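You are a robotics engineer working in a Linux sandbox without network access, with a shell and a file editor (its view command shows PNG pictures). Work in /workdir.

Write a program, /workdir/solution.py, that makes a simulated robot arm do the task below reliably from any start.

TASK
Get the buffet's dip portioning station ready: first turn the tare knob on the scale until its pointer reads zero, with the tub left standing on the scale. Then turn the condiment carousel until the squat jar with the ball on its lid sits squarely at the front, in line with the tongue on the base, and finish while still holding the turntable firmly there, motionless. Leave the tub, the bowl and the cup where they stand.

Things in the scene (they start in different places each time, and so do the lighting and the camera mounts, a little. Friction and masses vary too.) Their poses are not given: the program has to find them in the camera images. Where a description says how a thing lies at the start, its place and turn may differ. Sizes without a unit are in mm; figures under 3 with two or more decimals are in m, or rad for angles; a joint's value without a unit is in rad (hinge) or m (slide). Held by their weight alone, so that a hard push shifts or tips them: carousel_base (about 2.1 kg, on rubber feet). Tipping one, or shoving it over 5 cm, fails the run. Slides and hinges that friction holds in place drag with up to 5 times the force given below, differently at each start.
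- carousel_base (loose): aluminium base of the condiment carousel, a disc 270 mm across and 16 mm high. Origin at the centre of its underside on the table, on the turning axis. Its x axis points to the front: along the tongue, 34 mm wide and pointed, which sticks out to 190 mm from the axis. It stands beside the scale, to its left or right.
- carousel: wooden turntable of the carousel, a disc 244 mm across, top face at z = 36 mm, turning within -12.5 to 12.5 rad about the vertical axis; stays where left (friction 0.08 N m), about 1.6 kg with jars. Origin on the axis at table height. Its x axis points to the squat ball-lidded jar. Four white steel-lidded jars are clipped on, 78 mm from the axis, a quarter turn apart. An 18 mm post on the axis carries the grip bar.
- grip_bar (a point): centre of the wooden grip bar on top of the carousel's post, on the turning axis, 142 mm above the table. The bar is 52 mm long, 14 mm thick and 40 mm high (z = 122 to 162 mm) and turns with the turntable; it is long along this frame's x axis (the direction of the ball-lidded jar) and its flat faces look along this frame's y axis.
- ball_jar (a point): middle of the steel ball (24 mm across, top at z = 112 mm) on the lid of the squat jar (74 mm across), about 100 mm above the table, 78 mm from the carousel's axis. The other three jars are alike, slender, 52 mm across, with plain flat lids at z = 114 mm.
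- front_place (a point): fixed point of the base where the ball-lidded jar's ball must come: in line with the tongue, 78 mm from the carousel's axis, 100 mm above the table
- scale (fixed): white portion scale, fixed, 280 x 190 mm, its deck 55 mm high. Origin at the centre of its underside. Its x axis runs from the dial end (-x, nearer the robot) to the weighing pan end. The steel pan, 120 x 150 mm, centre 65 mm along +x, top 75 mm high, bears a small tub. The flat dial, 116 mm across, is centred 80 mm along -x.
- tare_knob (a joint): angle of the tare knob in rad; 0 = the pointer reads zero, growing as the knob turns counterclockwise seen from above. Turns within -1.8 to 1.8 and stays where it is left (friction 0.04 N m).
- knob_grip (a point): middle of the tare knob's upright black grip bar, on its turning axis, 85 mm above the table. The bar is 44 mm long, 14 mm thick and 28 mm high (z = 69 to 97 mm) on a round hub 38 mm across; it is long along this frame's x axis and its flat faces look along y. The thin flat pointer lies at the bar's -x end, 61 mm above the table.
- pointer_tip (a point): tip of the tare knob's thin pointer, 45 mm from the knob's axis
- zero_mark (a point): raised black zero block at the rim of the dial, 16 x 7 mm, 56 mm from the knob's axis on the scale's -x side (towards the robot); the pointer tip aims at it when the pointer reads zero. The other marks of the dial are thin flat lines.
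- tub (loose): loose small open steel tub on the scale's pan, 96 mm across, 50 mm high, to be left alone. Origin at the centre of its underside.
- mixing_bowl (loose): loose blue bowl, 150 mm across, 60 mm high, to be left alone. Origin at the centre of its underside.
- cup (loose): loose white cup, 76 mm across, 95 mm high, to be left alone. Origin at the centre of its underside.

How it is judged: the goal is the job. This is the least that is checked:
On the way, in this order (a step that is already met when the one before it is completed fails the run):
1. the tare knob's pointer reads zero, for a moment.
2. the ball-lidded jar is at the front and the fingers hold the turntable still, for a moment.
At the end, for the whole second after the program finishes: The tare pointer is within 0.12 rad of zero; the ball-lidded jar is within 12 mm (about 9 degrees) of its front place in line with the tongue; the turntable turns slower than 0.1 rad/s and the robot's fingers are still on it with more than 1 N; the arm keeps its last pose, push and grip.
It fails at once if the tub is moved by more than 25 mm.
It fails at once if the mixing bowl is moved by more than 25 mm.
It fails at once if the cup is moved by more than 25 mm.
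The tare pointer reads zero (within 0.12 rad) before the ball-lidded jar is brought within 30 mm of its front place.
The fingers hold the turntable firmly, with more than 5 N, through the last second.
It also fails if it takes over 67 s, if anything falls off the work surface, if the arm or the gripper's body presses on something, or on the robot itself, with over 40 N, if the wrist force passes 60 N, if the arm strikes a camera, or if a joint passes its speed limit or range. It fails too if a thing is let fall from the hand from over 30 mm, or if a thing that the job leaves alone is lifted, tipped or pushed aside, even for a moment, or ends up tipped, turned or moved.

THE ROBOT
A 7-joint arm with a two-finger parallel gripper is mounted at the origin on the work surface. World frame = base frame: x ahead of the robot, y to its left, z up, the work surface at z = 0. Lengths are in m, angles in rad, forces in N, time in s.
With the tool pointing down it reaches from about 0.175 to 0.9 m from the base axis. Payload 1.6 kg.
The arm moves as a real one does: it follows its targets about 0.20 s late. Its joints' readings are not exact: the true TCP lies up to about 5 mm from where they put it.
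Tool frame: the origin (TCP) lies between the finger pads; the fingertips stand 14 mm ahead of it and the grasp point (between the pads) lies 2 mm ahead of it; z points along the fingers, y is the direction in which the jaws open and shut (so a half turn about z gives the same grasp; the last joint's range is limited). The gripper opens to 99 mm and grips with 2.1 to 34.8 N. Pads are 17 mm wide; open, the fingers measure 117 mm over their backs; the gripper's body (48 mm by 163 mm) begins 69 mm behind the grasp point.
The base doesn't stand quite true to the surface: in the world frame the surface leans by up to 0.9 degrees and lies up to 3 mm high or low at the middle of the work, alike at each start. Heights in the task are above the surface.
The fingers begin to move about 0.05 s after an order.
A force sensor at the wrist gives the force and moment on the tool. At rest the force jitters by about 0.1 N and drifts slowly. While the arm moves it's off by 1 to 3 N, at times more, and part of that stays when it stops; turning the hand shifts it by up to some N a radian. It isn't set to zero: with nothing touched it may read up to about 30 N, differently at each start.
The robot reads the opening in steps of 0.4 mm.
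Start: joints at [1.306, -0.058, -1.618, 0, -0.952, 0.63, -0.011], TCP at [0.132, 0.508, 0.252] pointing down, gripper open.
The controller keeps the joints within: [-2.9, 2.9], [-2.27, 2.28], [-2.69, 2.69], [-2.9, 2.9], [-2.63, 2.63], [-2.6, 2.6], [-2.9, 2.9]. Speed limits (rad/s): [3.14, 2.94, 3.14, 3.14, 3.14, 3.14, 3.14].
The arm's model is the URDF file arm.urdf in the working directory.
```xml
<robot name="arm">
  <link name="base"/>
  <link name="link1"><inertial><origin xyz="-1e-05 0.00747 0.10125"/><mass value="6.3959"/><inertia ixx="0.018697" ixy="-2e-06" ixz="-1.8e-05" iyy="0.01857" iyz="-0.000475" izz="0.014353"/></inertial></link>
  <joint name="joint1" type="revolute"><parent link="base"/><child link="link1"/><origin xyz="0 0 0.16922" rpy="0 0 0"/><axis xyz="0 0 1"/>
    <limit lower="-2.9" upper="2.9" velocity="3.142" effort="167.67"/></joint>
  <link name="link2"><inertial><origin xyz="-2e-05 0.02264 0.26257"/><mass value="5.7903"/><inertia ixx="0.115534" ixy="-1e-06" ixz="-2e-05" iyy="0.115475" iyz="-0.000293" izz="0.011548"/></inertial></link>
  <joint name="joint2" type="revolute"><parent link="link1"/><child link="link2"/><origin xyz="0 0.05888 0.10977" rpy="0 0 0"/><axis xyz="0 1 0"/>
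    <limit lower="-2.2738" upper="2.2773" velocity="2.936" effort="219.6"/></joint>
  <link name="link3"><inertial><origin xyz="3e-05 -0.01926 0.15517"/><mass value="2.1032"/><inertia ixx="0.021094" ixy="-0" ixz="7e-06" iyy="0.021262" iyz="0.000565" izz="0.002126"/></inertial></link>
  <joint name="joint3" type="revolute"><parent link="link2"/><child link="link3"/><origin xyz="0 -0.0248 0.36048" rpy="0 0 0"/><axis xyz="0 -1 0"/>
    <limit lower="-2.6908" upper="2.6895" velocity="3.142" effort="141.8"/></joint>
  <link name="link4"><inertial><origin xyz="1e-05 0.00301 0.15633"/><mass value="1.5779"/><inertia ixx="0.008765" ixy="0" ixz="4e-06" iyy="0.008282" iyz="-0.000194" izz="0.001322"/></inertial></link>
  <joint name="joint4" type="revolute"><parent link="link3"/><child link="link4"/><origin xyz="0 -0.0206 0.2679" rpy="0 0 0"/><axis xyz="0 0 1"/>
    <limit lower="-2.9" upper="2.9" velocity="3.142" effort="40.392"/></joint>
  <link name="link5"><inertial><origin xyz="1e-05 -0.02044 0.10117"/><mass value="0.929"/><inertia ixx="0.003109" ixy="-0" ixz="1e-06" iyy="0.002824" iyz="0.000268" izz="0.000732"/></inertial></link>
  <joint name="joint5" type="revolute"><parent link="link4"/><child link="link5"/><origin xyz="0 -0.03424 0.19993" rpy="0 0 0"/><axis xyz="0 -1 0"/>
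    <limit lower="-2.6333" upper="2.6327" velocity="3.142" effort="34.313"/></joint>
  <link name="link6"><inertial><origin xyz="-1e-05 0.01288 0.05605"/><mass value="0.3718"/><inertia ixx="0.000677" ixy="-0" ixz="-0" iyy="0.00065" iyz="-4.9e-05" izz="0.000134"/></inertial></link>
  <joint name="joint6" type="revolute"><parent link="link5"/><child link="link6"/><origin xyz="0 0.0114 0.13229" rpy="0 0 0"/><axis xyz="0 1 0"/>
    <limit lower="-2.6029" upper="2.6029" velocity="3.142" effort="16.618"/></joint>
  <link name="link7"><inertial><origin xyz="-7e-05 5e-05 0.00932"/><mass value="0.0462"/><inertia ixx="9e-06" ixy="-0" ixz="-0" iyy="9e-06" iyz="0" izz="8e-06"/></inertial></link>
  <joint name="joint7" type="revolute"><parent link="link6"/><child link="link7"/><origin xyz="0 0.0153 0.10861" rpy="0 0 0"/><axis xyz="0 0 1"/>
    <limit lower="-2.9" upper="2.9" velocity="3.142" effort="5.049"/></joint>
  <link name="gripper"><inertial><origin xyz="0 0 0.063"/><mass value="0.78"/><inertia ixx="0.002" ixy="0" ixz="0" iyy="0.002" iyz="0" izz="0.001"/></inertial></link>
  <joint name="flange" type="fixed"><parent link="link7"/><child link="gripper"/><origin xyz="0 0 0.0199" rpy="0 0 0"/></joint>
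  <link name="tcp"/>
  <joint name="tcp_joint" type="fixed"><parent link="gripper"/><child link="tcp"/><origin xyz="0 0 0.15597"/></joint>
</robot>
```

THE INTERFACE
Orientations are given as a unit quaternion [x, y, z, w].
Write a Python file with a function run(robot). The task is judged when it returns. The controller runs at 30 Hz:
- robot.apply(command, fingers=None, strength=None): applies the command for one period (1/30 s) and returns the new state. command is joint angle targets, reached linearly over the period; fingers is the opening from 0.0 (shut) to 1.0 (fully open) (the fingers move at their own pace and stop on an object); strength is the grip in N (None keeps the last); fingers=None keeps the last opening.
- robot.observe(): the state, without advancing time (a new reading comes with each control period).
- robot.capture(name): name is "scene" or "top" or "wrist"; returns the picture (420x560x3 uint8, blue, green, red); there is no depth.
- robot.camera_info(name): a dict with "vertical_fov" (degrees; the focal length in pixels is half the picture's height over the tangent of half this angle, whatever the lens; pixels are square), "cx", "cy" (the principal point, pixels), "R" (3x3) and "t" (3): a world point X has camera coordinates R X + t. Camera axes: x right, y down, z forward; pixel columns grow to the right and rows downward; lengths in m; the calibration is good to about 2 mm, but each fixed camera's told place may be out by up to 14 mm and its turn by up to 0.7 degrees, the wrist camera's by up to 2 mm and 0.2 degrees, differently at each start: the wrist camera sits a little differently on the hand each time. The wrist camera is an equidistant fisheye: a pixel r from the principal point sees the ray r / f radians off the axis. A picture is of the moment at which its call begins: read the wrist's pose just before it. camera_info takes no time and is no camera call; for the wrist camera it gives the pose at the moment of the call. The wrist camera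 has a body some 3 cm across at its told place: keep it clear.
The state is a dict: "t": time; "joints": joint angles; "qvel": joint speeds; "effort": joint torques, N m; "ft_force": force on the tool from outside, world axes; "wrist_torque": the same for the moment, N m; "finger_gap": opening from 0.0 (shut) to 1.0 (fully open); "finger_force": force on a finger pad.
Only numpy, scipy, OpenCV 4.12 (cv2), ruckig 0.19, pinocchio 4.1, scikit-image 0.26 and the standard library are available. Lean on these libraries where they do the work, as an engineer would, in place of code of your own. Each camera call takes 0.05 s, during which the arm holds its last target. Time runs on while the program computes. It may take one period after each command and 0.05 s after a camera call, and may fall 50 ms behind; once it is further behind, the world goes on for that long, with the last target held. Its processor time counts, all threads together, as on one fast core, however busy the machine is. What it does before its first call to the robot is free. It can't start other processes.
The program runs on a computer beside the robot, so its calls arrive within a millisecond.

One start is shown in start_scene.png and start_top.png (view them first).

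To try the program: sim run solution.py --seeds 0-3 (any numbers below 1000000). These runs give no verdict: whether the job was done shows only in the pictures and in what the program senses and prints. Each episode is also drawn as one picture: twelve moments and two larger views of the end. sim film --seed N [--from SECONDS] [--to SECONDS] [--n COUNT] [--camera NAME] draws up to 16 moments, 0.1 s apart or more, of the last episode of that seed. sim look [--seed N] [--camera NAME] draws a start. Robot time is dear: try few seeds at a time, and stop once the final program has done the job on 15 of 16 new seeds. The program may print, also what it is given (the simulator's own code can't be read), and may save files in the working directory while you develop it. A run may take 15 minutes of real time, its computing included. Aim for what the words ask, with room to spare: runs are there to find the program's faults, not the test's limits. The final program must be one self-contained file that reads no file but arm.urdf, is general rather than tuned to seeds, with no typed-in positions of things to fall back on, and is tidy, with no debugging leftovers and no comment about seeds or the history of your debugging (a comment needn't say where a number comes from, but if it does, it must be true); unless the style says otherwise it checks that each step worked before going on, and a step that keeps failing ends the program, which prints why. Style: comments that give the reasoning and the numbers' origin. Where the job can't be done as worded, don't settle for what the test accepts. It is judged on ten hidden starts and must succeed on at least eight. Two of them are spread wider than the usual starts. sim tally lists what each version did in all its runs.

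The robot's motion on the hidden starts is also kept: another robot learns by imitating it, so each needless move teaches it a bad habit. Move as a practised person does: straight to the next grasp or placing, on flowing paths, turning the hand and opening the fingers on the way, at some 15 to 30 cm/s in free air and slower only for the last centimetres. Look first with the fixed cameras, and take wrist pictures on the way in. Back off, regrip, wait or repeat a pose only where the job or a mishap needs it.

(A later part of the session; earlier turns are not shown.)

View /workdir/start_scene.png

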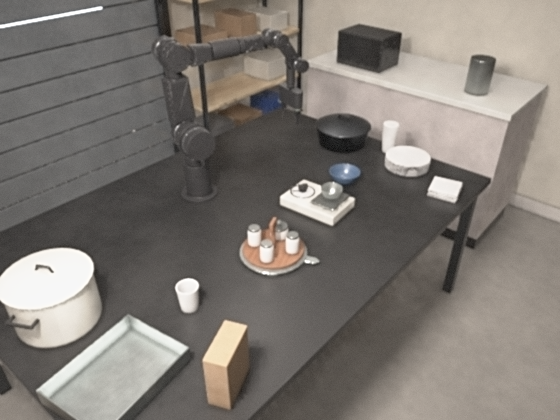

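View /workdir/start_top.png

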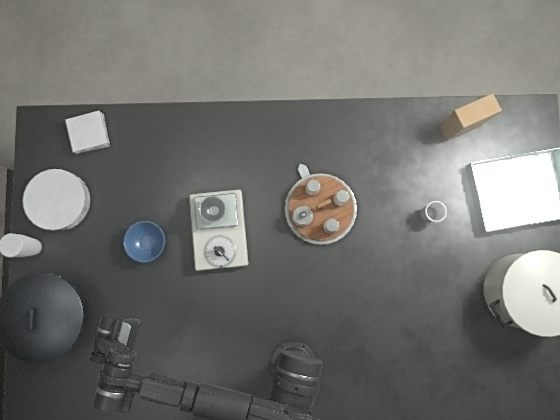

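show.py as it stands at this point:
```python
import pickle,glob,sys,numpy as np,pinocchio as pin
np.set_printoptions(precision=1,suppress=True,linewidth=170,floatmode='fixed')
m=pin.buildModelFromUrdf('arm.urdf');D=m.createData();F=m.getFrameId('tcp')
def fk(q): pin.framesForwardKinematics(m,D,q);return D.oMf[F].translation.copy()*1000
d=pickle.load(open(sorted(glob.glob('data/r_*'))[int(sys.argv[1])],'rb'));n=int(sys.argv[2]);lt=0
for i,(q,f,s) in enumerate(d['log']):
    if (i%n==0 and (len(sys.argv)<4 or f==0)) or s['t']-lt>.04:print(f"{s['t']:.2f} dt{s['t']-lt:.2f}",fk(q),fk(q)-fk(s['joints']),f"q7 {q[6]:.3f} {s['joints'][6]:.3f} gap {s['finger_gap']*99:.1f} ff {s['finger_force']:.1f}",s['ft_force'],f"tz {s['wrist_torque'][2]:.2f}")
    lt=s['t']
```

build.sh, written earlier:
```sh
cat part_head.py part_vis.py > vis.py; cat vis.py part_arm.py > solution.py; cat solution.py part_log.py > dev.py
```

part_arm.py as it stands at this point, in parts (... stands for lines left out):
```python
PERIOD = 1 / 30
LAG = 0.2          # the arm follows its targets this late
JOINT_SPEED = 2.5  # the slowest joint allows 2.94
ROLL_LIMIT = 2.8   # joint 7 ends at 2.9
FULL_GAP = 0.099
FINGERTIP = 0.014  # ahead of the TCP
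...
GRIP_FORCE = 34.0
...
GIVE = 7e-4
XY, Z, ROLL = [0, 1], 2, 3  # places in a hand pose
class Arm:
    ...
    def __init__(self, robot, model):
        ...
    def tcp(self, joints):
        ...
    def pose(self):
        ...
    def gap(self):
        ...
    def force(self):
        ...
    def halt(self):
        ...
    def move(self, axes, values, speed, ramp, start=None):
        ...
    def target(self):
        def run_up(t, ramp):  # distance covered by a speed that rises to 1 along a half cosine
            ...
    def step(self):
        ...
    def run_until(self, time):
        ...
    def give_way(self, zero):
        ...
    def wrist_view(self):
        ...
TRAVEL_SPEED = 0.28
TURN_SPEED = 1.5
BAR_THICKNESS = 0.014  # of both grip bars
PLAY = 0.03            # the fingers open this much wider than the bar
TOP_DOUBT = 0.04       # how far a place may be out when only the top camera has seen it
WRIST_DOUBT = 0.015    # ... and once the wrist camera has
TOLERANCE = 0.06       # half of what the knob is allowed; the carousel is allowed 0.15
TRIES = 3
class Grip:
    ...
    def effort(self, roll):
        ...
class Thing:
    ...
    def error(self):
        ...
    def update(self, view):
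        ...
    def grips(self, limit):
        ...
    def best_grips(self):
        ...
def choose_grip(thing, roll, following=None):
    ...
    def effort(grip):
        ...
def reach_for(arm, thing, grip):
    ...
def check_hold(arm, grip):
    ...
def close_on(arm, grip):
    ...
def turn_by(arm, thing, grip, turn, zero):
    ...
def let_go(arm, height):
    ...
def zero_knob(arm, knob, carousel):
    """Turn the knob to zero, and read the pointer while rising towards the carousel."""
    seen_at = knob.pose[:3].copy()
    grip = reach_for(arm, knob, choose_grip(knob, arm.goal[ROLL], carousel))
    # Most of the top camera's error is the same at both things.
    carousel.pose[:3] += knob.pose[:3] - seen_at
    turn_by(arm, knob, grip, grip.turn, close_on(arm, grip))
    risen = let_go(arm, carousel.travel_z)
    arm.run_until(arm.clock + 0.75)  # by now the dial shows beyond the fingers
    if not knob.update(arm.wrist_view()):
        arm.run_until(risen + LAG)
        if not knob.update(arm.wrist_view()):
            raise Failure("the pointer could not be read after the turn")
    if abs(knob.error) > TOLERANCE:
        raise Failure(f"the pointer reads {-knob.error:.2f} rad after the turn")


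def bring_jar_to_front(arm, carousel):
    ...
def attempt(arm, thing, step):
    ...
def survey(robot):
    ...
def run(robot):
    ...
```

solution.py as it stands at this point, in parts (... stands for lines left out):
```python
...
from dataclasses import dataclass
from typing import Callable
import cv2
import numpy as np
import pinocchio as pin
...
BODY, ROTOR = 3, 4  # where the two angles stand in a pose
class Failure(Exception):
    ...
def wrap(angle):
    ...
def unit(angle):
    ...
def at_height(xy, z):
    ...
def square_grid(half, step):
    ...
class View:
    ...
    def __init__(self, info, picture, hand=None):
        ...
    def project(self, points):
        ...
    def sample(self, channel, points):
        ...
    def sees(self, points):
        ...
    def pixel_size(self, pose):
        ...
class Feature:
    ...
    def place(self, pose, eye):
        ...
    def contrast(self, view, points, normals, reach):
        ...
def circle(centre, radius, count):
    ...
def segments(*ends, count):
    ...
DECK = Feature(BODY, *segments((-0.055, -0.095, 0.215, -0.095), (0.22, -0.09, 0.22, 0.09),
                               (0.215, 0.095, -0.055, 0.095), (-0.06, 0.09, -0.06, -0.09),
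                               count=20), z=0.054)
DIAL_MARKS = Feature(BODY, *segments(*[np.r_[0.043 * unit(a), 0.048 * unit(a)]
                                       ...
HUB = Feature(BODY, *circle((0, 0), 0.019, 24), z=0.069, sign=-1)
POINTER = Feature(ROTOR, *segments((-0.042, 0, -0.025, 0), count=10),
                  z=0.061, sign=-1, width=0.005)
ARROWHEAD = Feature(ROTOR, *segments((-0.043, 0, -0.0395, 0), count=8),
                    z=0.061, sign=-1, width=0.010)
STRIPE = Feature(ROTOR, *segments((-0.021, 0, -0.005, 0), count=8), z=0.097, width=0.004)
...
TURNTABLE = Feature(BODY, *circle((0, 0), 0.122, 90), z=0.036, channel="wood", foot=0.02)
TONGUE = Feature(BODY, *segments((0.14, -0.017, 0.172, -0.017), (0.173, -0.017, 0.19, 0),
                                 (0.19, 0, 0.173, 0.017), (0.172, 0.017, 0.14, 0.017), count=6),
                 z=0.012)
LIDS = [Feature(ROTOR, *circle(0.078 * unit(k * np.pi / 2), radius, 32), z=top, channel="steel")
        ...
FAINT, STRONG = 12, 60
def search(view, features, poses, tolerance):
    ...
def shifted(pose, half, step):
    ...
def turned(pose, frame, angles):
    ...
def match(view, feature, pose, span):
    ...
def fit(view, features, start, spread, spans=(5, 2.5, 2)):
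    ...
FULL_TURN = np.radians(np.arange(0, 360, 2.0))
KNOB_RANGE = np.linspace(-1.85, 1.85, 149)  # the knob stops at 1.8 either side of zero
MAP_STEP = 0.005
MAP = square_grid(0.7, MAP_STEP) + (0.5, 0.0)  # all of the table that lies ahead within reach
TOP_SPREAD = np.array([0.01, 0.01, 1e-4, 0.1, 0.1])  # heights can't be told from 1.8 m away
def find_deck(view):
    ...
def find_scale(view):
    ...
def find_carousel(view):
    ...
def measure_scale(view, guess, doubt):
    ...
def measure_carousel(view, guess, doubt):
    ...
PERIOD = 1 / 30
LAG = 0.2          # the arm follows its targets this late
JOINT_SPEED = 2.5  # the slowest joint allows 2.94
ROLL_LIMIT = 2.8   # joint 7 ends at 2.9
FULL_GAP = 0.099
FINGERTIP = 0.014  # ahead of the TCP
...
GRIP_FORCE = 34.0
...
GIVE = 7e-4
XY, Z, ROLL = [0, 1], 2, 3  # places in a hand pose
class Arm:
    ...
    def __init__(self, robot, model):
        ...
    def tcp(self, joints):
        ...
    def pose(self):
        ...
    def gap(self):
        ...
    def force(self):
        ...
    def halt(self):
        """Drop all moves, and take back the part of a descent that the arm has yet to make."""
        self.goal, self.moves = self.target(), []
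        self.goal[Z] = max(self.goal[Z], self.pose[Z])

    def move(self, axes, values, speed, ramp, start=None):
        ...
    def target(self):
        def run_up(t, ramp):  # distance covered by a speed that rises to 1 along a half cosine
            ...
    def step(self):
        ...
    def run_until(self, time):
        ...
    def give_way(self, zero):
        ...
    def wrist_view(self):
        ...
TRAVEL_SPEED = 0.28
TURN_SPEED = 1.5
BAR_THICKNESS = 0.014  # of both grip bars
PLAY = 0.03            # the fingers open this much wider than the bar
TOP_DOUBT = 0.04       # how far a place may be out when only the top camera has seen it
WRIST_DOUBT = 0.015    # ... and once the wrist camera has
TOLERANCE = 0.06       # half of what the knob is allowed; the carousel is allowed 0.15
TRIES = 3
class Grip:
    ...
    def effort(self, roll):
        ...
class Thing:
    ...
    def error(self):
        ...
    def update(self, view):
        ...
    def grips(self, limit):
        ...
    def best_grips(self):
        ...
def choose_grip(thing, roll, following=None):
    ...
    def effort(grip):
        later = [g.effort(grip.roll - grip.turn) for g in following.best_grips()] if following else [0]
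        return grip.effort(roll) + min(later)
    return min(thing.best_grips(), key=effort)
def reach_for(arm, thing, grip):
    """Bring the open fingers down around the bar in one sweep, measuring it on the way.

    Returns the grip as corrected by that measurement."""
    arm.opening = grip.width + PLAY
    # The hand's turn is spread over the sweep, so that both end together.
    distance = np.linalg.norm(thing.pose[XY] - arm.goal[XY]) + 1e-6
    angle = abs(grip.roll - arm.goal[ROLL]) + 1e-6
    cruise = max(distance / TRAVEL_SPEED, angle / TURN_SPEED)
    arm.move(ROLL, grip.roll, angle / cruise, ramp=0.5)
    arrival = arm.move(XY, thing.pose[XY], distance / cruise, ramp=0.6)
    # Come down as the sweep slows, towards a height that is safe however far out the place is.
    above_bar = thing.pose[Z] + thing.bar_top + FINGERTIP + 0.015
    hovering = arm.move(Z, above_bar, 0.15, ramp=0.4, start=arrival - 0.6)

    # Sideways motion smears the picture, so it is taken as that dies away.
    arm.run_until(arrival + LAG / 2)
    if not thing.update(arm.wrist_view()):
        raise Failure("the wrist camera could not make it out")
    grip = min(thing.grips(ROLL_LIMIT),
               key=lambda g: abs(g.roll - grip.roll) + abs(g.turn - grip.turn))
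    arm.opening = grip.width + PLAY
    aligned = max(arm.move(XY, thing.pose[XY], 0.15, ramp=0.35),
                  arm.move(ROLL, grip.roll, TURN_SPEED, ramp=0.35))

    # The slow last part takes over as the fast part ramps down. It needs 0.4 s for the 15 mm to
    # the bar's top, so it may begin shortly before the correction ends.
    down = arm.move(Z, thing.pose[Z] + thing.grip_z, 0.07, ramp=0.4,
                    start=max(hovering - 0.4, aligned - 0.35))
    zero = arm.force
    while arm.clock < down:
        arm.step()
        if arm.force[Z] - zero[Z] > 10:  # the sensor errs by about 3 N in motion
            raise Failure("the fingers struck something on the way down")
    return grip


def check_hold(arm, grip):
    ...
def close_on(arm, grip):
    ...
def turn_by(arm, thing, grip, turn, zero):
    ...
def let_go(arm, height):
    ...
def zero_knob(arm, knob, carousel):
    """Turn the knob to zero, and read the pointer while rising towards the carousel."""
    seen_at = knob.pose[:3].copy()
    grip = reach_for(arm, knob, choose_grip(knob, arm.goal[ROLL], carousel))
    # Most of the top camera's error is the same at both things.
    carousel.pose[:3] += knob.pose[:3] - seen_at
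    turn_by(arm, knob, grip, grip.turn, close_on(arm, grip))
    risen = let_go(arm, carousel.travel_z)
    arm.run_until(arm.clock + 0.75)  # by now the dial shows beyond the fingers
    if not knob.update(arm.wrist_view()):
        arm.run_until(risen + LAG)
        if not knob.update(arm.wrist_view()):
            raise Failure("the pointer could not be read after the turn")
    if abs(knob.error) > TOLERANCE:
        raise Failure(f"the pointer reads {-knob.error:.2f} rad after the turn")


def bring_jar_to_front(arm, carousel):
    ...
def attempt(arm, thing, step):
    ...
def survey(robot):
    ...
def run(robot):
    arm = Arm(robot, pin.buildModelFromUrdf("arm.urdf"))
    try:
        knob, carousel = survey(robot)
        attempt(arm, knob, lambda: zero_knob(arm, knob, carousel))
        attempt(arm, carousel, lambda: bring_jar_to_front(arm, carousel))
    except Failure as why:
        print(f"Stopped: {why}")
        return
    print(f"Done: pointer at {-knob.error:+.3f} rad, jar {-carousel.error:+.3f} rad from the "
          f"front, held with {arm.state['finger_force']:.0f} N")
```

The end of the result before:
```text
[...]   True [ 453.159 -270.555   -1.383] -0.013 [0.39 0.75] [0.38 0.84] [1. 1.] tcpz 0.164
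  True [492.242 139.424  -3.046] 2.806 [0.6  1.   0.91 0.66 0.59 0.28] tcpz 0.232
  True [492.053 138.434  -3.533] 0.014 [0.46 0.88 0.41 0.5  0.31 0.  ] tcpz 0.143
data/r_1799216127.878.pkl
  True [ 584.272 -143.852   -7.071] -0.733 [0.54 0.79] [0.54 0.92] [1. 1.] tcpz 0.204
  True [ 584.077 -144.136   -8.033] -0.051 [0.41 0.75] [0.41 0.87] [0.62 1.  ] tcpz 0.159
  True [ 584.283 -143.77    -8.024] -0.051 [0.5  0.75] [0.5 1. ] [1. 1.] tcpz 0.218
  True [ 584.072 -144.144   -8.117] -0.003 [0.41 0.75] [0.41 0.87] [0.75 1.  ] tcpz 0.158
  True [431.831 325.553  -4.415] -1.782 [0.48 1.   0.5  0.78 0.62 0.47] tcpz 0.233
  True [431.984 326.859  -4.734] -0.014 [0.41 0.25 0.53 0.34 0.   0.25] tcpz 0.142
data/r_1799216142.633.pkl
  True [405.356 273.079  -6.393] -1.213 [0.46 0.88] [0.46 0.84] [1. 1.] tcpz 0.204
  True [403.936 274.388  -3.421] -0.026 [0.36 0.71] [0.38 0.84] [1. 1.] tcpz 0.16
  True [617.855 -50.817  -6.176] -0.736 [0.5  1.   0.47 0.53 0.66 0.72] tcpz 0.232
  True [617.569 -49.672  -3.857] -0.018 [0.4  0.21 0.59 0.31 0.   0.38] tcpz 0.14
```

```bash
cd /workdir; sed -i 's/arm.clock + 0.75)  # by now the dial shows beyond the fingers/arm.clock + 0.8)  # by now the arrowhead shows past the bar, from either end/' part_arm.py; sh build.sh; cat dev.py > mishap.py; cat >> mishap.py <<'E'
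_seen=set();_u3=Thing.update
def _u4(self,view):
    ok=_u3(self,view)
    if self.name not in _seen:
        _seen.add(self.name);self.pose[:2]+=0.024*unit(self.pose[ROTOR]+np.pi/2)
    return ok
Thing.update=_u4
E
sim run mishap.py --seeds 9
```

```text
seed 9: ran (18.72 s)
  peaks (forces smoothed over 0.04 s; joint_speed as a share of its limit): {'wrist_N': 58.64, 'joint_speed': 0.47}
  printed:
    tare knob True shift mm [-15.3  -0.7  -7.4] ang [ 0.005 -0.047] z -0.0074 error -1.123
    tare knob: the fingers struck something on the way down; trying again
    tare knob True shift mm [23.2 -6.9  0.4] ang [0.001 0.002] z -0.0069 error -1.124
    tare knob True shift mm [-2.5 -0.  -0. ] ang [-0.002  0.007] z -0.007 error -0.018
    carousel True shift mm [-37.6   6.4  -3.7] ang [-0.003  0.01 ] z -0.0033 error 0.755
    carousel: the fingers struck something on the way down; trying again
    carousel True shift mm [-15.5 -19.3  -1.8] ang [ 0.004 -0.002] z -0.0051 error 0.762
    carousel True shift mm [-0.1 -0.8  1.8] ang [-0.001  0.   ] z -0.0034 error 0.004
    Done: pointer at +0.018 rad, jar -0.004 rad from the front, held with 34 N
seed 9 drawn, picture: /workdir/pics/film_11_9.png
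1 run
```

```bash
cd /workdir; python3 show.py -1 1 | awk '($1>2.7 && $1<3.7)'; python3 - <<'E'
import pickle,glob,numpy as np
for f in sorted(glob.glob('data/r_*')):
    L=pickle.load(open(f,'rb'))['log'];z=np.array([s['ft_force'][2] for _,_,s in L]);g=np.array([s['finger_force'] for _,_,s in L]);t=np.array([s['t'] for _,_,s in L])
    i=np.argmax(g>0);seg=z[i-50:i-5];print(np.ptp(seg).round(1),seg.std().round(1),z.max().round(1),t[z.argmax()])
E
```

```text
2.73 dt0.03 [584.1 271.8 160.9] [  0.6  -0.2 -22.9] q7 -0.906 -0.914 gap 44.0 ff 0.0 [-2.0 -1.3 -3.8] tz 0.00
2.77 dt0.03 [582.8 272.0 155.9] [ -0.9  -0.0 -24.3] q7 -0.897 -0.914 gap 44.0 ff 0.0 [-3.0 -1.8 -4.3] tz 0.00
2.80 dt0.03 [580.9 272.3 150.9] [ -3.2   0.1 -25.8] q7 -0.886 -0.913 gap 44.0 ff 0.0 [-1.7 -2.0 -2.9] tz 0.00
2.83 dt0.03 [578.3 272.7 146.1] [ -6.1   0.4 -26.9] q7 -0.874 -0.911 gap 44.0 ff 0.0 [-3.6 -2.1 -3.2] tz 0.00
2.87 dt0.03 [574.9 273.2 141.7] [ -9.5   0.9 -27.3] q7 -0.862 -0.907 gap 44.0 ff 0.0 [-2.4 -1.6 -2.8] tz 0.01
2.90 dt0.03 [570.9 273.8 137.6] [-13.0   1.6 -26.9] q7 -0.851 -0.901 gap 44.0 ff 0.0 [-1.2  0.0 -3.0] tz 0.00
2.93 dt0.03 [566.5 274.5 134.2] [-16.4   2.3 -25.6] q7 -0.842 -0.894 gap 44.0 ff 0.0 [-0.4 -1.2 -3.8] tz -0.00
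2.97 dt0.03 [562.0 275.2 131.2] [-19.0   3.0 -23.5] q7 -0.836 -0.886 gap 44.0 ff 0.0 [-1.7 -2.4 -3.5] tz 0.00
3.00 dt0.03 [557.8 275.8 128.8] [-20.6   3.5 -20.9] q7 -0.833 -0.877 gap 44.0 ff 0.0 [-2.4 -2.2 -4.9] tz -0.00
3.03 dt0.03 [554.3 276.4 126.8] [-20.9   3.7 -18.0] q7 -0.833 -0.869 gap 44.0 ff 0.0 [-3.2 -2.6 -3.8] tz -0.00
3.07 dt0.03 [551.4 276.8 125.0] [-20.1   3.8 -15.3] q7 -0.833 -0.861 gap 44.0 ff 0.0 [-3.4 -3.7 -5.0] tz -0.00
3.10 dt0.03 [549.3 277.1 123.4] [-18.3   3.7 -13.0] q7 -0.833 -0.854 gap 44.0 ff 0.0 [-4.3 -2.2 -4.3] tz -0.00
3.13 dt0.03 [547.9 277.4 121.8] [-15.9   3.4 -11.2] q7 -0.833 -0.849 gap 44.0 ff 0.0 [-2.9 -2.3 -4.0] tz 0.00
3.17 dt0.03 [547.1 277.5 120.1] [-13.1   3.0 -10.2] q7 -0.833 -0.845 gap 44.0 ff 0.0 [-3.7 -2.1 -5.5] tz -0.00
3.20 dt0.03 [546.7 277.5 118.2] [-10.3   2.5 -10.0] q7 -0.833 -0.841 gap 44.0 ff 0.0 [-2.6 -2.4 -4.0] tz 0.00
3.23 dt0.03 [546.7 277.5 116.0] [ -7.7   2.0 -10.4] q7 -0.833 -0.839 gap 44.0 ff 0.0 [-2.5 -1.9 -4.3] tz -0.01
3.27 dt0.03 [546.7 277.5 113.8] [ -5.5   1.4 -11.2] q7 -0.833 -0.837 gap 44.0 ff 0.0 [-3.2 -1.8 -4.2] tz -0.01
3.30 dt0.03 [546.7 277.5 111.5] [ -3.9   1.0 -12.2] q7 -0.833 -0.836 gap 44.0 ff 0.0 [-2.6 -2.0 -3.4] tz -0.00
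3.33 dt0.03 [546.7 277.5 109.1] [ -2.9   0.6 -13.1] q7 -0.833 -0.835 gap 44.0 ff 0.0 [-2.6 -2.5 -2.8] tz -0.01
3.37 dt0.03 [546.7 277.5 106.8] [ -2.3   0.3 -13.8] q7 -0.833 -0.834 gap 44.0 ff 0.0 [-3.7 -1.8 -2.7] tz 0.01
3.40 dt0.03 [546.7 277.5 104.5] [ -2.0   0.0 -14.4] q7 -0.833 -0.834 gap 44.0 ff 0.0 [-2.9 -2.6 -4.1] tz -0.01
3.43 dt0.03 [546.7 277.5 102.1] [ -1.7  -0.1 -14.6] q7 -0.833 -0.834 gap 44.0 ff 0.0 [-3.6 -2.4 -4.7] tz -0.00
3.47 dt0.03 [546.7 277.5  99.8] [ -1.5  -0.2 -14.7] q7 -0.833 -0.833 gap 44.0 ff 0.0 [-3.9 -2.5 -5.3] tz -0.01
3.50 dt0.03 [546.7 277.5  97.5] [ -1.3  -0.2 -14.5] q7 -0.833 -0.833 gap 44.0 ff 0.0 [-3.8 -2.5 -3.6] tz 0.00
3.53 dt0.03 [546.7 277.5  95.2] [ -1.1  -0.1 -14.2] q7 -0.833 -0.833 gap 44.0 ff 5.5 [-5.1 -3.3  4.4] tz -0.00
3.57 dt0.03 [546.7 277.5  93.0] [ -1.8  -0.2 -15.6] q7 -0.833 -0.832 gap 44.0 ff 29.1 [-13.6  -6.0  52.3] tz -0.18
3.60 dt0.03 [546.7 277.5 108.6] [-1.9 -0.3 -0.2] q7 -0.833 -0.832 gap 44.0 ff 22.5 [-15.8  -6.4  41.4] tz -0.22
3.63 dt0.03 [546.7 277.5 108.6] [-1.7 -0.4 -0.1] q7 -0.833 -0.832 gap 44.7 ff 25.1 [-20.9  -5.7  46.9] tz -0.22
3.67 dt0.03 [546.7 277.5 108.8] [ 0.1 -0.7  0.1] q7 -0.833 -0.832 gap 49.5 ff 28.9 [-29.4  -0.2  54.3] tz -0.15
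3.7 0.7 15.9 5.4667
2.4 0.5 8.6 10.6333
3.1 0.7 4.3 5.9667
2.4 0.6 13.6 11.0333
2.9 0.6 10.1 4.3
5.1 0.9 54.3 3.6667
```

```bash
cd /workdir; python3 - <<'E'
s=open('part_arm.py').read()
def rep(a,b):
    global s
    assert s.count(a)==1,a
    s=s.replace(a,b)
rep('''        """Drop all moves, and take back the part of a descent that the arm has yet to make."""
''','''        """Drop all moves. A descent is cut short with a target above the hand, since the
        lagging arm would otherwise press on for another 0.2 s."""
''')
rep('''        self.goal[Z] = max(self.goal[Z], self.pose[Z])
''','''        if self.goal[Z] < self.pose[Z] - 0.005:
            self.goal[Z] = self.pose[Z] + 0.01
''')
rep("It needs 0.4 s for the 15 mm to","It needs 0.5 s for the 15 mm to")
rep("thing.grip_z, 0.07, ramp","thing.grip_z, 0.05, ramp")
rep('''        if arm.force[Z] - zero[Z] > 10:  # the sensor errs by about 3 N in motion
''','''        # The wrist sensor errs by about 3 N in motion; the pads read nothing until touched.
        if arm.force[Z] - zero[Z] > 8 or arm.state["finger_force"] > 2:
''')
rep('''    seen_at = knob.pose[:3].copy()
''','')
rep('''    # Most of the top camera's error is the same at both things.
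    carousel.pose[:3] += knob.pose[:3] - seen_at
''','')
rep('''        attempt(arm, knob, lambda: zero_knob(arm, knob, carousel))
''','''        apart = carousel.pose[:3] - knob.pose[:3]
        attempt(arm, knob, lambda: zero_knob(arm, knob, carousel))
        # Most of the top camera's error is the same at both things, and is now known.
        carousel.pose[:3] = knob.pose[:3] + apart
''')
rep('''        later = [g.effort(grip.roll - grip.turn) for g in following.best_grips()] if following else [0]
        return grip.effort(roll) + min(later)
''','''        later = following.best_grips() if following else []
        return grip.effort(roll) + min((g.effort(grip.roll - grip.turn) for g in later), default=0)
''')
open('part_arm.py','w').write(s)
E
tail -n 9 mishap.py > inj.txt; sh build.sh; cat dev.py > mishap.py; sed -n '/^_seen/,$p' inj.txt >> mishap.py; sim run mishap.py --seeds 9; cat solution.py; awk 'length>100' solution.py
```

```text
seed 9: ran (18.98 s)
  peaks (forces smoothed over 0.04 s; joint_speed as a share of its limit): {'wrist_N': 34.96, 'joint_speed': 0.47}
  printed:
    tare knob True shift mm [-15.3  -0.7  -7.4] ang [ 0.005 -0.047] z -0.0074 error -1.123
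    tare knob: the fingers struck something on the way down; trying again
    tare knob True shift mm [23.2 -6.9  0.4] ang [0.002 0.   ] z -0.007 error -1.122
    tare knob True shift mm [-2.5 -0.   0.1] ang [-0.002  0.01 ] z -0.0069 error -0.02
    carousel True shift mm [3.1 0.  2.4] ang [-0.     0.012] z -0.0045 error 0.756
    carousel: the fingers struck something on the way down; trying again
    carousel True shift mm [-15.3 -18.9  -0.7] ang [ 0.002 -0.003] z -0.0052 error 0.761
    carousel True shift mm [ 0.1 -0.7  1.7] ang [-0.  0.] z -0.0035 error 0.003
    Done: pointer at +0.020 rad, jar -0.003 rad from the front, held with 34 N
seed 9 drawn, picture: /workdir/pics/film_12_9.png
1 run
"""Zero the scale's tare knob, then turn the carousel's ball-lidded jar to the front and hold it.

Both things are a body that stays put and a rotor with an upright grip bar on its axis, and in
both the job is to line the rotor's x axis up with the body's. So one routine does both: grip
the bar from above with the hand on the turning axis, and turn the last joint.

The top camera finds both things. Its mount may be out by 14 mm and 0.7 degrees, some 35 mm on
the table, so a wrist picture taken on the way down gives the place that is gripped.

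Units are m, rad, N and s. A thing's pose is (x, y, z, body angle, rotor angle), where x, y, z
is the point at which its axis meets the table and both angles are from the world's x axis.
"""
from dataclasses import dataclass
from typing import Callable

import cv2
import numpy as np
import pinocchio as pin

cv2.setNumThreads(1)  # processor time is summed over threads, so more of them gain nothing

BODY, ROTOR = 3, 4  # where the two angles stand in a pose


class Failure(Exception):
    """A step that could not be made to work; the message says why."""


def wrap(angle):
    return (angle + np.pi) % (2 * np.pi) - np.pi


def unit(angle):
    return np.stack([np.cos(angle), np.sin(angle)], axis=-1)


def at_height(xy, z):
    return np.concatenate([xy, np.broadcast_to(z, xy.shape[:-1])[..., None]], axis=-1)


def square_grid(half, step):
    ticks = np.arange(-half, half + step / 2, step)
    return np.stack(np.meshgrid(ticks, ticks, indexing="ij"), axis=-1)


# ------------------------------------------------------------------ pictures and shape models

class View:
    """A picture with its calibration. `hand` (TCP pose, finger gap) marks a wrist picture."""

    def __init__(self, info, picture, hand=None):
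        self.R, self.t = np.asarray(info["R"]), np.asarray(info["t"])
        self.eye = -self.R.T @ self.t
        self.centre = np.array([info["cx"], info["cy"]])
        self.focal = picture.shape[0] / 2 / np.tan(np.radians(info["vertical_fov"]) / 2)
        self.size = np.array(picture.shape[1::-1])
        self.hand = hand
        blue, green, red = cv2.split(picture.astype(np.float32))
        # "wood" is redness relative to brightness, so shadows hardly show in it. It is scaled
        # to give about 100 on the turntable, like a strong edge in grey levels. "steel" is
        # brightness less redness, which sets the lids off from both the wood and the table.
        self.channels = {"grey": (blue + green + red) / 3,
                         "wood": 400 * (red - blue) / (red + blue + 20),
                         "steel": 2 * blue - red}

    def project(self, points):
        p = points @ self.R.T + self.t
        if self.hand is None:
            scale = 1 / p[..., 2]
        else:  # equidistant fisheye
            off_axis = np.hypot(p[..., 0], p[..., 1]) + 1e-9
            scale = np.arctan2(off_axis, p[..., 2]) / off_axis
        return self.centre + self.focal * scale[..., None] * p[..., :2]

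    def sample(self, channel, points):
        pixels = self.project(points).astype(np.float32)
        values = cv2.remap(self.channels[channel], pixels.reshape(-1, *pixels.shape[-2:]), None,
                           cv2.INTER_LINEAR, borderMode=cv2.BORDER_REPLICATE)
        return values.reshape(points.shape[:-1])

    def sees(self, points):
        """Which points are inside the picture and not behind the gripper."""
        pixels = self.project(points)
        seen = np.all((pixels > 4) & (pixels < self.size - 5), axis=-1)
        if self.hand is not None:
            tcp, gap = self.hand
            eye = (self.eye - tcp.translation) @ tcp.rotation
            rays = (points - self.eye) @ tcp.rotation
            # Where each ray crosses the plane of the fingertips, 14 mm ahead of the TCP. The
            # fingers begin at x = -8.5 mm (4 mm margin); in wrist pictures the gripper's body
            # covers everything beyond about x = 25 mm.
            hit = eye + rays * ((0.014 - eye[2]) / rays[..., 2:])
            between_fingers = (np.abs(hit[..., 1]) < gap / 2 - 0.004) & (hit[..., 0] < 0.025)
            seen &= (hit[..., 0] < -0.0125) | between_fingers
        return seen

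    def pixel_size(self, pose):
        return np.linalg.norm(self.eye - pose[:3]) / self.focal


@dataclass
class Feature:
    """Points along an edge or a thin line of a thing, in its body's or its rotor's frame."""
    frame: int
    xy: np.ndarray
    normal: np.ndarray  # direction across the feature, outwards, as an angle
    z: float
    sign: int = 1       # +1: the channel is higher inside the edge, or on the line
    channel: str = "grey"
    width: float = 0.0  # of a line; 0 for an edge
    foot: float = None  # of a wall: where it faces the camera, its outline lies at this height

    def place(self, pose, eye):
        """World points and normals, for one pose or an array of poses."""
        pose = pose[..., None, :]
        angle = pose[..., self.frame]
        xy = (pose[..., :2] + self.xy[:, :1] * unit(angle)
              + self.xy[:, 1:] * unit(angle + np.pi / 2))
        normal = unit(angle + self.normal)
        z = self.z
        if self.foot is not None:
            z = np.where(np.sum((eye[:2] - xy) * normal, axis=-1) > 0, self.foot, self.z)
        return at_height(xy, z + pose[..., 2]), at_height(normal, 0.0)

    def contrast(self, view, points, normals, reach):
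        """How strongly the picture shows this feature at the points, looking `reach` aside."""
        aside = normals * (reach + self.width / 2)
        inner = self.sign * view.sample(self.channel, points - aside)
        outer = self.sign * view.sample(self.channel, points + aside)
        if not self.width:
            return inner - outer
        return self.sign * view.sample(self.channel, points) - np.maximum(inner, outer)


def circle(centre, radius, count):
    angles = np.arange(count) * 2 * np.pi / count
    return np.asarray(centre) + radius * unit(angles), angles


def segments(*ends, count):
    """Points on straight pieces (x0, y0, x1, y1), each with its normal to the right."""
    along = (np.arange(count)[:, None] + 0.5) / count
    ends = np.array(ends, float)
    spans = ends[:, 2:] - ends[:, :2]
    xy = (ends[:, None, :2] + along * spans[:, None]).reshape(-1, 2)
    return xy, np.repeat(np.arctan2(spans[:, 1], spans[:, 0]) - np.pi / 2, count)


# Sizes are the task's where it gives them. The rest (dial marks, pointer widths, the knob's white
# stripe, lid radii, heights of tongue and turntable edge) were matched to wrist pictures by eye.
# The scale, about the knob's axis: the deck runs from x = -60 to 220 mm.
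DECK = Feature(BODY, *segments((-0.055, -0.095, 0.215, -0.095), (0.22, -0.09, 0.22, 0.09),
                               (0.215, 0.095, -0.055, 0.095), (-0.06, 0.09, -0.06, -0.09),
                               count=20), z=0.054)
DIAL_MARKS = Feature(BODY, *segments(*[np.r_[0.043 * unit(a), 0.048 * unit(a)]
                                       for a in np.radians(np.arange(-162, 163, 18))], count=2),
                     z=0.058, sign=-1, width=0.0015)
HUB = Feature(BODY, *circle((0, 0), 0.019, 24), z=0.069, sign=-1)
POINTER = Feature(ROTOR, *segments((-0.042, 0, -0.025, 0), count=10),
                  z=0.061, sign=-1, width=0.005)
ARROWHEAD = Feature(ROTOR, *segments((-0.043, 0, -0.0395, 0), count=8),
                    z=0.061, sign=-1, width=0.010)
STRIPE = Feature(ROTOR, *segments((-0.021, 0, -0.005, 0), count=8), z=0.097, width=0.004)
# The carousel. The jars' sides take on the wood's colour, so only their lids are used.
TURNTABLE = Feature(BODY, *circle((0, 0), 0.122, 90), z=0.036, channel="wood", foot=0.02)
TONGUE = Feature(BODY, *segments((0.14, -0.017, 0.172, -0.017), (0.173, -0.017, 0.19, 0),
                                 (0.19, 0, 0.173, 0.017), (0.172, 0.017, 0.14, 0.017), count=6),
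                 z=0.012)
LIDS = [Feature(ROTOR, *circle(0.078 * unit(k * np.pi / 2), radius, 32), z=top, channel="steel")
        for k, (radius, top) in enumerate([(0.033, 0.088)] + 3 * [(0.023, 0.114)])]

# Contrasts in grey levels. Noise is a few levels; the cap keeps one glaring edge from
# outvoting many plain ones.
FAINT, STRONG = 12, 60


def search(view, features, poses, tolerance):
    """The one of `poses` whose features show best, allowing each to be `tolerance` off."""
    reach = max(tolerance, view.pixel_size(poses[0]))
    scores = 0
    for feature in features:
        points, normals = feature.place(poses, view.eye)
        contrast = np.clip(feature.contrast(view, points, normals, reach), -STRONG, STRONG)
        scores = scores + np.sum(contrast * view.sees(points), axis=-1)
    return poses[np.argmax(scores)]


def shifted(pose, half, step):
    shifts = square_grid(half, step).reshape(-1, 2)
    return pose + np.pad(shifts, ((0, 0), (0, 3)))


def turned(pose, frame, angles):
    poses = np.tile(pose, (len(angles), 1))
    poses[:, frame] = angles
    return poses


def match(view, feature, pose, span):
    """Look for the feature up to `span` pixels across each of its points.

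    Returns the pixels found, the unit normals in the picture, and which points were found."""
    size = view.pixel_size(pose)
    points, normals = feature.place(pose, view.eye)
    offsets = size * np.arange(-span, span + 0.25, 0.5)
    contrast = feature.contrast(view, points[:, None] + offsets[:, None] * normals[:, None],
                                normals[:, None], size)
    peak = contrast.max(axis=1, keepdims=True)
    # The centre of the peak's upper half gives a fraction of a pixel.
    near = np.abs(offsets - offsets[contrast.argmax(axis=1), None]) < 2.1 * size
    weights = np.maximum(contrast - peak / 2, 0) * near + 1e-9
    found = points + (weights @ offsets / weights.sum(axis=1))[:, None] * normals
    pixels = view.project(found)
    tangents = view.project(found + size * np.cross(normals, [0, 0, 1])) - pixels
    across = tangents[:, ::-1] * [1, -1] / np.linalg.norm(tangents, axis=1, keepdims=True)
    return pixels, across, (peak[:, 0] > FAINT) & view.sees(points)


def fit(view, features, start, spread, spans=(5, 2.5, 2)):
    """Refine a pose by least squares on the features' distances in the picture.

    `spread` is how far each number is expected to move; it holds those that the picture does
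    not show. Also returns the share of each feature's points that lie within 1.5 pixels."""
    pose = start
    for span in spans:
        matches = [match(view, feature, pose, span) for feature in features]
        pixels, across, found = (np.concatenate(part) for part in zip(*matches))

        # One linearisation a round is enough, as the pose moves by a few pixels at most.
        trials = pose + np.vstack([np.zeros(5), 1e-5 * np.eye(5)])
        points = np.concatenate([feature.place(trials, view.eye)[0] for feature in features], 1)
        distances = np.sum((view.project(points) - pixels) * across, axis=-1)
        slopes = (distances[1:] - distances[0]).T / 1e-5
        misses = np.zeros(len(found))
        for _ in range(6):  # Cauchy weights let go of points that found a shadow or a neighbour
            weights = found / np.hypot(1, misses / (span / 4))
            step = np.linalg.lstsq(np.vstack([slopes * weights[:, None], np.diag(1 / spread)]),
                                   np.r_[-distances[0] * weights, (start - pose) / spread])[0]
            misses = distances[0] + slopes @ step
        pose = pose + step
    good = found & (np.abs(misses) < 1.5)
    ends = np.cumsum([len(feature.xy) for feature in features])
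    return pose, [part.mean() for part in np.split(good, ends[:-1])]


# ------------------------------------------------------------------ finding the two things

FULL_TURN = np.radians(np.arange(0, 360, 2.0))
KNOB_RANGE = np.linspace(-1.85, 1.85, 149)  # the knob stops at 1.8 either side of zero
MAP_STEP = 0.005
MAP = square_grid(0.7, MAP_STEP) + (0.5, 0.0)  # all of the table that lies ahead within reach
TOP_SPREAD = np.array([0.01, 0.01, 1e-4, 0.1, 0.1])  # heights can't be told from 1.8 m away


def find_deck(view):
    """Centre and direction (up to a half turn) of the best bright 280 x 190 mm rectangle."""
    plan = np.log(view.sample("grey", at_height(MAP, DECK.z)) + 20)  # ratios: glare counts less
    half_long, half_wide = round(0.14 / MAP_STEP), round(0.095 / MAP_STEP)
    candidates = []
    for degrees in range(0, 180, 4):
        turn = cv2.getRotationMatrix2D(np.subtract(plan.shape, 1) / 2, degrees, 1)
        image = cv2.warpAffine(plan, turn, plan.shape, borderMode=cv2.BORDER_REPLICATE)
        sides = []
        for axis, half, run in ((1, half_long, (1, 2 * half_wide - 4)),
                                (0, half_wide, (2 * half_long - 4, 1))):
            rise = np.roll(image, -2, axis) - np.roll(image, 2, axis)
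            rise = cv2.blur(np.clip(rise, -0.4, 0.4), run)
            sides += [np.roll(rise, half, axis), -np.roll(rise, -half, axis)]
        score = np.min(sides, axis=0) + np.mean(sides, axis=0)  # all four sides must show
        _, best, _, where = cv2.minMaxLoc(score)
        back = cv2.invertAffineTransform(turn)  # a plan's columns run along y, its rows along x
        centre = MAP[0, 0] + MAP_STEP * (back @ (*where, 1))[::-1]
        candidates.append((best, centre, np.arctan2(back[0, 0], back[1, 0])))
    return max(candidates, key=lambda candidate: candidate[0])[1:]


def find_scale(view):
    """The scale's pose in the top picture, or None."""
    centre, angle = find_deck(view)
    # The dial's end is nearer the robot. If the scale stands within 15 degrees of crosswise,
    # that tells too little, and the black knob decides between the two ends.
    ends = [np.r_[centre - 0.08 * unit(a), 0, a, a] for a in (angle, angle + np.pi)
            if unit(a) @ centre > -0.26 * np.linalg.norm(centre)]
    pose = search(view, [HUB], np.array(ends), 0.01)
    pose, (deck, _) = fit(view, [DECK, HUB], pose, TOP_SPREAD)
    pose = search(view, [POINTER], turned(pose, ROTOR, pose[BODY] + KNOB_RANGE), 0)
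< truncated lines 301-367 >
...are smooth displacements that add up. Letting them overlap in time rounds the corners
    of a path and folds in a correction from the camera without a stop."""

    def __init__(self, robot, model):
        self.robot, self.model, self.data = robot, model, model.createData()
        self.frame = model.getFrameId("tcp")
        self.state = robot.observe()
        self.posture = np.array(self.state["joints"])
        self.command = self.posture.copy()
        self.clock = 0.0  # counts commands only, so a camera call makes no jump in the path
        self.opening = FULL_GAP
        self.goal, self.moves = self.pose, []

    def tcp(self, joints):
        pin.framesForwardKinematics(self.model, self.data, np.asarray(joints))
        return self.data.oMf[self.frame].copy()

    @property
    def pose(self):
        tcp = self.tcp(self.state["joints"])
        x, y, z = tcp.translation
        camera_side = np.arctan2(-tcp.rotation[1, 0], -tcp.rotation[0, 0])
        return np.array([x, y, z, wrap(np.arctan2(y, x) - camera_side)])

    @property
    def gap(self):
        return self.state["finger_gap"] * FULL_GAP

    @property
    def force(self):
        return np.asarray(self.state["ft_force"])

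    def halt(self):
        """Drop all moves. A descent is cut short with a target above the hand, since the
        lagging arm would otherwise press on for another 0.2 s."""
        self.goal, self.moves = self.target(), []
        if self.goal[Z] < self.pose[Z] - 0.005:
            self.goal[Z] = self.pose[Z] + 0.01

    def move(self, axes, values, speed, ramp, start=None):
        """Add a move of some coordinates to `values`; returns the time at which it ends."""
        change = np.zeros(4)
        change[axes] = values - self.goal[axes]
        start = self.clock if start is None else max(start, self.clock)
        cruise = max(np.linalg.norm(change) / speed, PERIOD)
        self.goal = self.goal + change
        self.moves.append((change, start, cruise, ramp))
        return start + cruise + ramp

    def target(self):
        def run_up(t, ramp):  # distance covered by a speed that rises to 1 along a half cosine
            if t >= ramp:
                return t - ramp / 2
            return (t - ramp / np.pi * np.sin(np.pi * t / ramp)) / 2 if t > 0 else 0.0

        target = self.goal.copy()
        for change, start, cruise, ramp in self.moves:
            t = self.clock - start
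            target -= change * (1 - (run_up(t, ramp) - run_up(t - cruise, ramp)) / cruise)
        return target

    def step(self):
        self.clock += PERIOD
        x, y, z, roll = self.target()
        c, s = unit(np.arctan2(y, x) - roll)
        rotation = np.array([[-c, -s, 0], [-s, c, 0], [0, 0, -1]])
        joints = self.command
        for _ in range(3):  # Newton steps; the spare joint stays near the start's posture
            tcp = self.tcp(joints)
            error = np.r_[[x, y, z] - tcp.translation, pin.log3(rotation @ tcp.rotation.T)]
            jacobian = pin.computeFrameJacobian(self.model, self.data, joints, self.frame,
                                                pin.LOCAL_WORLD_ALIGNED)
            drift = 0.05 * (self.posture - joints)
            joints = joints + drift + np.linalg.pinv(jacobian, 1e-3) @ (error - jacobian @ drift)
        change = joints - self.command
        self.command = self.command + change / max(1, np.abs(change).max() / (JOINT_SPEED * PERIOD))
        self.state = self.robot.apply(self.command, min(self.opening / FULL_GAP, 1.0), GRIP_FORCE)

    def run_until(self, time):
        while self.clock < time:
            self.step()

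    def give_way(self, zero):
        """One step that also moves the hand out of any load the gripped bar puts on it.

        The wrist camera leaves the hand 2 to 3 mm off the turning axis, which would strain the
        knob or drag at the loose carousel. Loads under 3 N may be the sensor's own error."""
        load = self.force - zero
        excess = load * max(0.0, 1 - 3.0 / (np.linalg.norm(load) + 1e-9))
        self.goal[:3] += GIVE * excess * PERIOD
        self.step()

    def wrist_view(self):
        self.state = self.robot.observe()
        hand = (self.tcp(self.state["joints"]), self.gap)
        return View(self.robot.camera_info("wrist"), self.robot.capture("wrist"), hand)


# ------------------------------------------------------------------ the job

TRAVEL_SPEED = 0.28
TURN_SPEED = 1.5
BAR_THICKNESS = 0.014  # of both grip bars
PLAY = 0.03            # the fingers open this much wider than the bar
TOP_DOUBT = 0.04       # how far a place may be out when only the top camera has seen it
WRIST_DOUBT = 0.015    # ... and once the wrist camera has
TOLERANCE = 0.06       # half of what the knob is allowed; the carousel is allowed 0.15
TRIES = 3


@dataclass
class Grip:
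    roll: float   # of the hand as it closes
    turn: float   # of the rotor, counterclockwise; the roll goes the other way
    width: float  # of the bar between the pads

    def effort(self, roll):
        """How much the hand turns in all, starting from `roll`."""
        return abs(self.roll - roll) + abs(self.turn)


@dataclass
class Thing:
    name: str
    pose: np.ndarray
    measure: Callable
    bar_length: float
    bar_top: float
    grip_z: float    # of the TCP above the table
    travel_z: float  # of the TCP on the way there
    doubt: float = TOP_DOUBT

    @property
    def error(self):
        """The shorter turn, counterclockwise, that would line the rotor up with the body."""
        return wrap(self.pose[BODY] - self.pose[ROTOR])

    def update(self, view):
        """Measure the pose again in a wrist picture; says whether that worked."""
        pose = self.measure(view, self.pose, self.doubt)
        if pose is not None:
            self.pose, self.doubt = pose, WRIST_DOUBT
        return pose is not None

    def grips(self, limit):
        """All grips that do the whole turn in one stroke with the roll within `limit`."""
        along_bar = wrap(np.arctan2(self.pose[1], self.pose[0]) - self.pose[ROTOR])
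        turns = [self.error]
        if abs(self.error) > 2.9:  # near a half turn either way round will do
            turns.append(self.error - 2 * np.pi * np.sign(self.error))
        grips = [Grip(along_bar + quarters * np.pi / 2, turn,
                      self.bar_length if quarters % 2 else BAR_THICKNESS)
                 for quarters in range(-4, 5) for turn in turns]
        return [g for g in grips if max(abs(g.roll), abs(g.roll - g.turn)) <= limit]

    def best_grips(self):
        """The grips on the bar's flat faces, which square the bar up between the pads.

        These come only every half turn, and for a turn of over 2.3 rad none may fit in joint 7's
        range. A grip on the bar's ends then always does, which saves a regrip. A little of the
        range is kept back so that the grip still fits after the closer look."""
        grips = self.grips(ROLL_LIMIT - 0.06)
        return [grip for grip in grips if grip.width == BAR_THICKNESS] or grips


def choose_grip(thing, roll, following=None):
    """The grip that takes the least turning of the hand, counting the following thing's too."""
    def effort(grip):
        later = following.best_grips() if following else []
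        return grip.effort(roll) + min((g.effort(grip.roll - grip.turn) for g in later), default=0)
    return min(thing.best_grips(), key=effort)


def reach_for(arm, thing, grip):
    """Bring the open fingers down around the bar in one sweep, measuring it on the way.

    Returns the grip as corrected by that measurement."""
    arm.opening = grip.width + PLAY
    # The hand's turn is spread over the sweep, so that both end together.
    distance = np.linalg.norm(thing.pose[XY] - arm.goal[XY]) + 1e-6
    angle = abs(grip.roll - arm.goal[ROLL]) + 1e-6
    cruise = max(distance / TRAVEL_SPEED, angle / TURN_SPEED)
    arm.move(ROLL, grip.roll, angle / cruise, ramp=0.5)
    arrival = arm.move(XY, thing.pose[XY], distance / cruise, ramp=0.6)
    # Come down as the sweep slows, towards a height that is safe however far out the place is.
    above_bar = thing.pose[Z] + thing.bar_top + FINGERTIP + 0.015
    hovering = arm.move(Z, above_bar, 0.15, ramp=0.4, start=arrival - 0.6)

    # Sideways motion smears the picture, so it is taken as that dies away.
    arm.run_until(arrival + LAG / 2)
    if not thing.update(arm.wrist_view()):
        raise Failure("the wrist camera could not make it out")
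    grip = min(thing.grips(ROLL_LIMIT),
               key=lambda g: abs(g.roll - grip.roll) + abs(g.turn - grip.turn))
    arm.opening = grip.width + PLAY
    aligned = max(arm.move(XY, thing.pose[XY], 0.15, ramp=0.35),
                  arm.move(ROLL, grip.roll, TURN_SPEED, ramp=0.35))

    # The slow last part takes over as the fast part ramps down. It needs 0.5 s for the 15 mm to
    # the bar's top, so it may begin shortly before the correction ends.
    down = arm.move(Z, thing.pose[Z] + thing.grip_z, 0.05, ramp=0.4,
                    start=max(hovering - 0.4, aligned - 0.35))
    zero = arm.force
    while arm.clock < down:
        arm.step()
        # The wrist sensor errs by about 3 N in motion; the pads read nothing until touched.
        if arm.force[Z] - zero[Z] > 8 or arm.state["finger_force"] > 2:
            raise Failure("the fingers struck something on the way down")
    return grip


def check_hold(arm, grip):
    """A gap wider than the bar means that it lies askew; a narrower one, that it was missed."""
    force = arm.state["finger_force"]
    if abs(arm.gap - grip.width) > 0.003 or force < GRIP_FORCE / 2:
        raise Failure(f"the bar is not held squarely (gap {arm.gap * 1000:.1f} mm, {force:.1f} N)")


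def close_on(arm, grip):
    """Close gently while the arm settles. Returns the force reading from before the touch."""
    readings = []
    deadline = arm.clock + 1.5
    while arm.state["finger_force"] < 0.8 * GRIP_FORCE and arm.clock < deadline:
        # At their own pace, some 200 mm/s, the fingers would knock a bar that is off centre.
        arm.opening = max(arm.opening - 0.09 * PERIOD, 0.0)
        if len(readings) < 7:  # 21 mm of the play: the pads are still clear of the bar
            readings.append(arm.force)
        arm.give_way(np.mean(readings, axis=0))
    arm.opening = 0.0
    check_hold(arm, grip)
    return np.mean(readings, axis=0)


def turn_by(arm, thing, grip, turn, zero):
    """Turn the gripped rotor and wait for the lagging arm to come to rest."""
    roll = arm.goal[ROLL] - turn
    if abs(roll) > ROLL_LIMIT + 0.07:
        raise Failure("the last joint has no travel left for the turn")
    end = arm.move(ROLL, roll, TURN_SPEED, ramp=0.5)
    while arm.clock < end + LAG:
        before = arm.pose[ROLL]
        arm.give_way(zero)
        thing.pose[ROTOR] += before - arm.pose[ROLL]  # kept up to date in case of a mishap
        if np.linalg.norm(arm.force - zero) > 30:  # half the wrist's limit
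            raise Failure("the turn loads the wrist too much")
    check_hold(arm, grip)


def let_go(arm, height):
    """Open the fingers and start upwards; returns the time at which the rise ends."""
    arm.opening = max(arm.opening, arm.gap + PLAY)
    return arm.move(Z, height, 0.22, ramp=0.4, start=arm.clock + 0.05)


def zero_knob(arm, knob, carousel):
    """Turn the knob to zero, and read the pointer while rising towards the carousel."""
    grip = reach_for(arm, knob, choose_grip(knob, arm.goal[ROLL], carousel))
    turn_by(arm, knob, grip, grip.turn, close_on(arm, grip))
    risen = let_go(arm, carousel.travel_z)
    arm.run_until(arm.clock + 0.8)  # by now the arrowhead shows past the bar, from either end
    if not knob.update(arm.wrist_view()):
        arm.run_until(risen + LAG)
        if not knob.update(arm.wrist_view()):
            raise Failure("the pointer could not be read after the turn")
    if abs(knob.error) > TOLERANCE:
        raise Failure(f"the pointer reads {-knob.error:.2f} rad after the turn")


def bring_jar_to_front(arm, carousel):
    """Turn the carousel, check it without letting go, and stay holding it."""
    grip = reach_for(arm, carousel, choose_grip(carousel, arm.goal[ROLL]))
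    zero = close_on(arm, grip)
    turn = grip.turn
    for _ in range(TRIES):
        turn_by(arm, carousel, grip, turn, zero)
        if not carousel.update(arm.wrist_view()):
            raise Failure("the jars could not be made out after the turn")
        turn = carousel.error
        if abs(turn) <= TOLERANCE:
            arm.run_until(arm.clock + LAG)  # the tail of the arm's lag dies away
            check_hold(arm, grip)
            return
    raise Failure(f"the jar stays {turn:.2f} rad from the front")


def attempt(arm, thing, step):
    """Run a step; after a mishap, let go, rise clear and try it again."""
    for tries_left in reversed(range(TRIES)):
        try:
            return step()
        except Failure as why:
            arm.halt()
            # Each new try looks from a little higher, in case the view was the trouble.
            thing.travel_z += 0.02
            thing.doubt = TOP_DOUBT
            arm.run_until(let_go(arm, thing.travel_z))
            if not tries_left:
                raise Failure(f"{thing.name}: {why}") from None
            print(f"{thing.name}: {why}; trying again")


def survey(robot):
    """Find both things with the top camera, whose view the arm leaves free at the start."""
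    for _ in range(TRIES):
        view = View(robot.camera_info("top"), robot.capture("top"))
        scale, carousel = find_scale(view), find_carousel(view)
        if scale is not None and carousel is not None:
            # The fingertips end 9 mm above the knob's hub and 18 mm above the jars' lids. From
            # the travel heights the wrist camera has the whole dial or turntable in view.
            return (Thing("tare knob", scale, measure_scale,
                          bar_length=0.044, bar_top=0.097, grip_z=0.092, travel_z=0.25),
                    Thing("carousel", carousel, measure_carousel,
                          bar_length=0.052, bar_top=0.162, grip_z=0.146, travel_z=0.28))
    raise Failure(f"the top camera can't find the {'scale' if scale is None else 'carousel'}")


def run(robot):
    arm = Arm(robot, pin.buildModelFromUrdf("arm.urdf"))
    try:
        knob, carousel = survey(robot)
        apart = carousel.pose[:3] - knob.pose[:3]
        attempt(arm, knob, lambda: zero_knob(arm, knob, carousel))
        # Most of the top camera's error is the same at both things, and is now known.
        carousel.pose[:3] = knob.pose[:3] + apart
        attempt(arm, carousel, lambda: bring_jar_to_front(arm, carousel))
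    except Failure as why:
        print(f"Stopped: {why}")
        return
    print(f"Done: pointer at {-knob.error:+.3f} rad, jar {-carousel.error:+.3f} rad from the "
          f"front, held with {arm.state['finger_force']:.0f} N")
```

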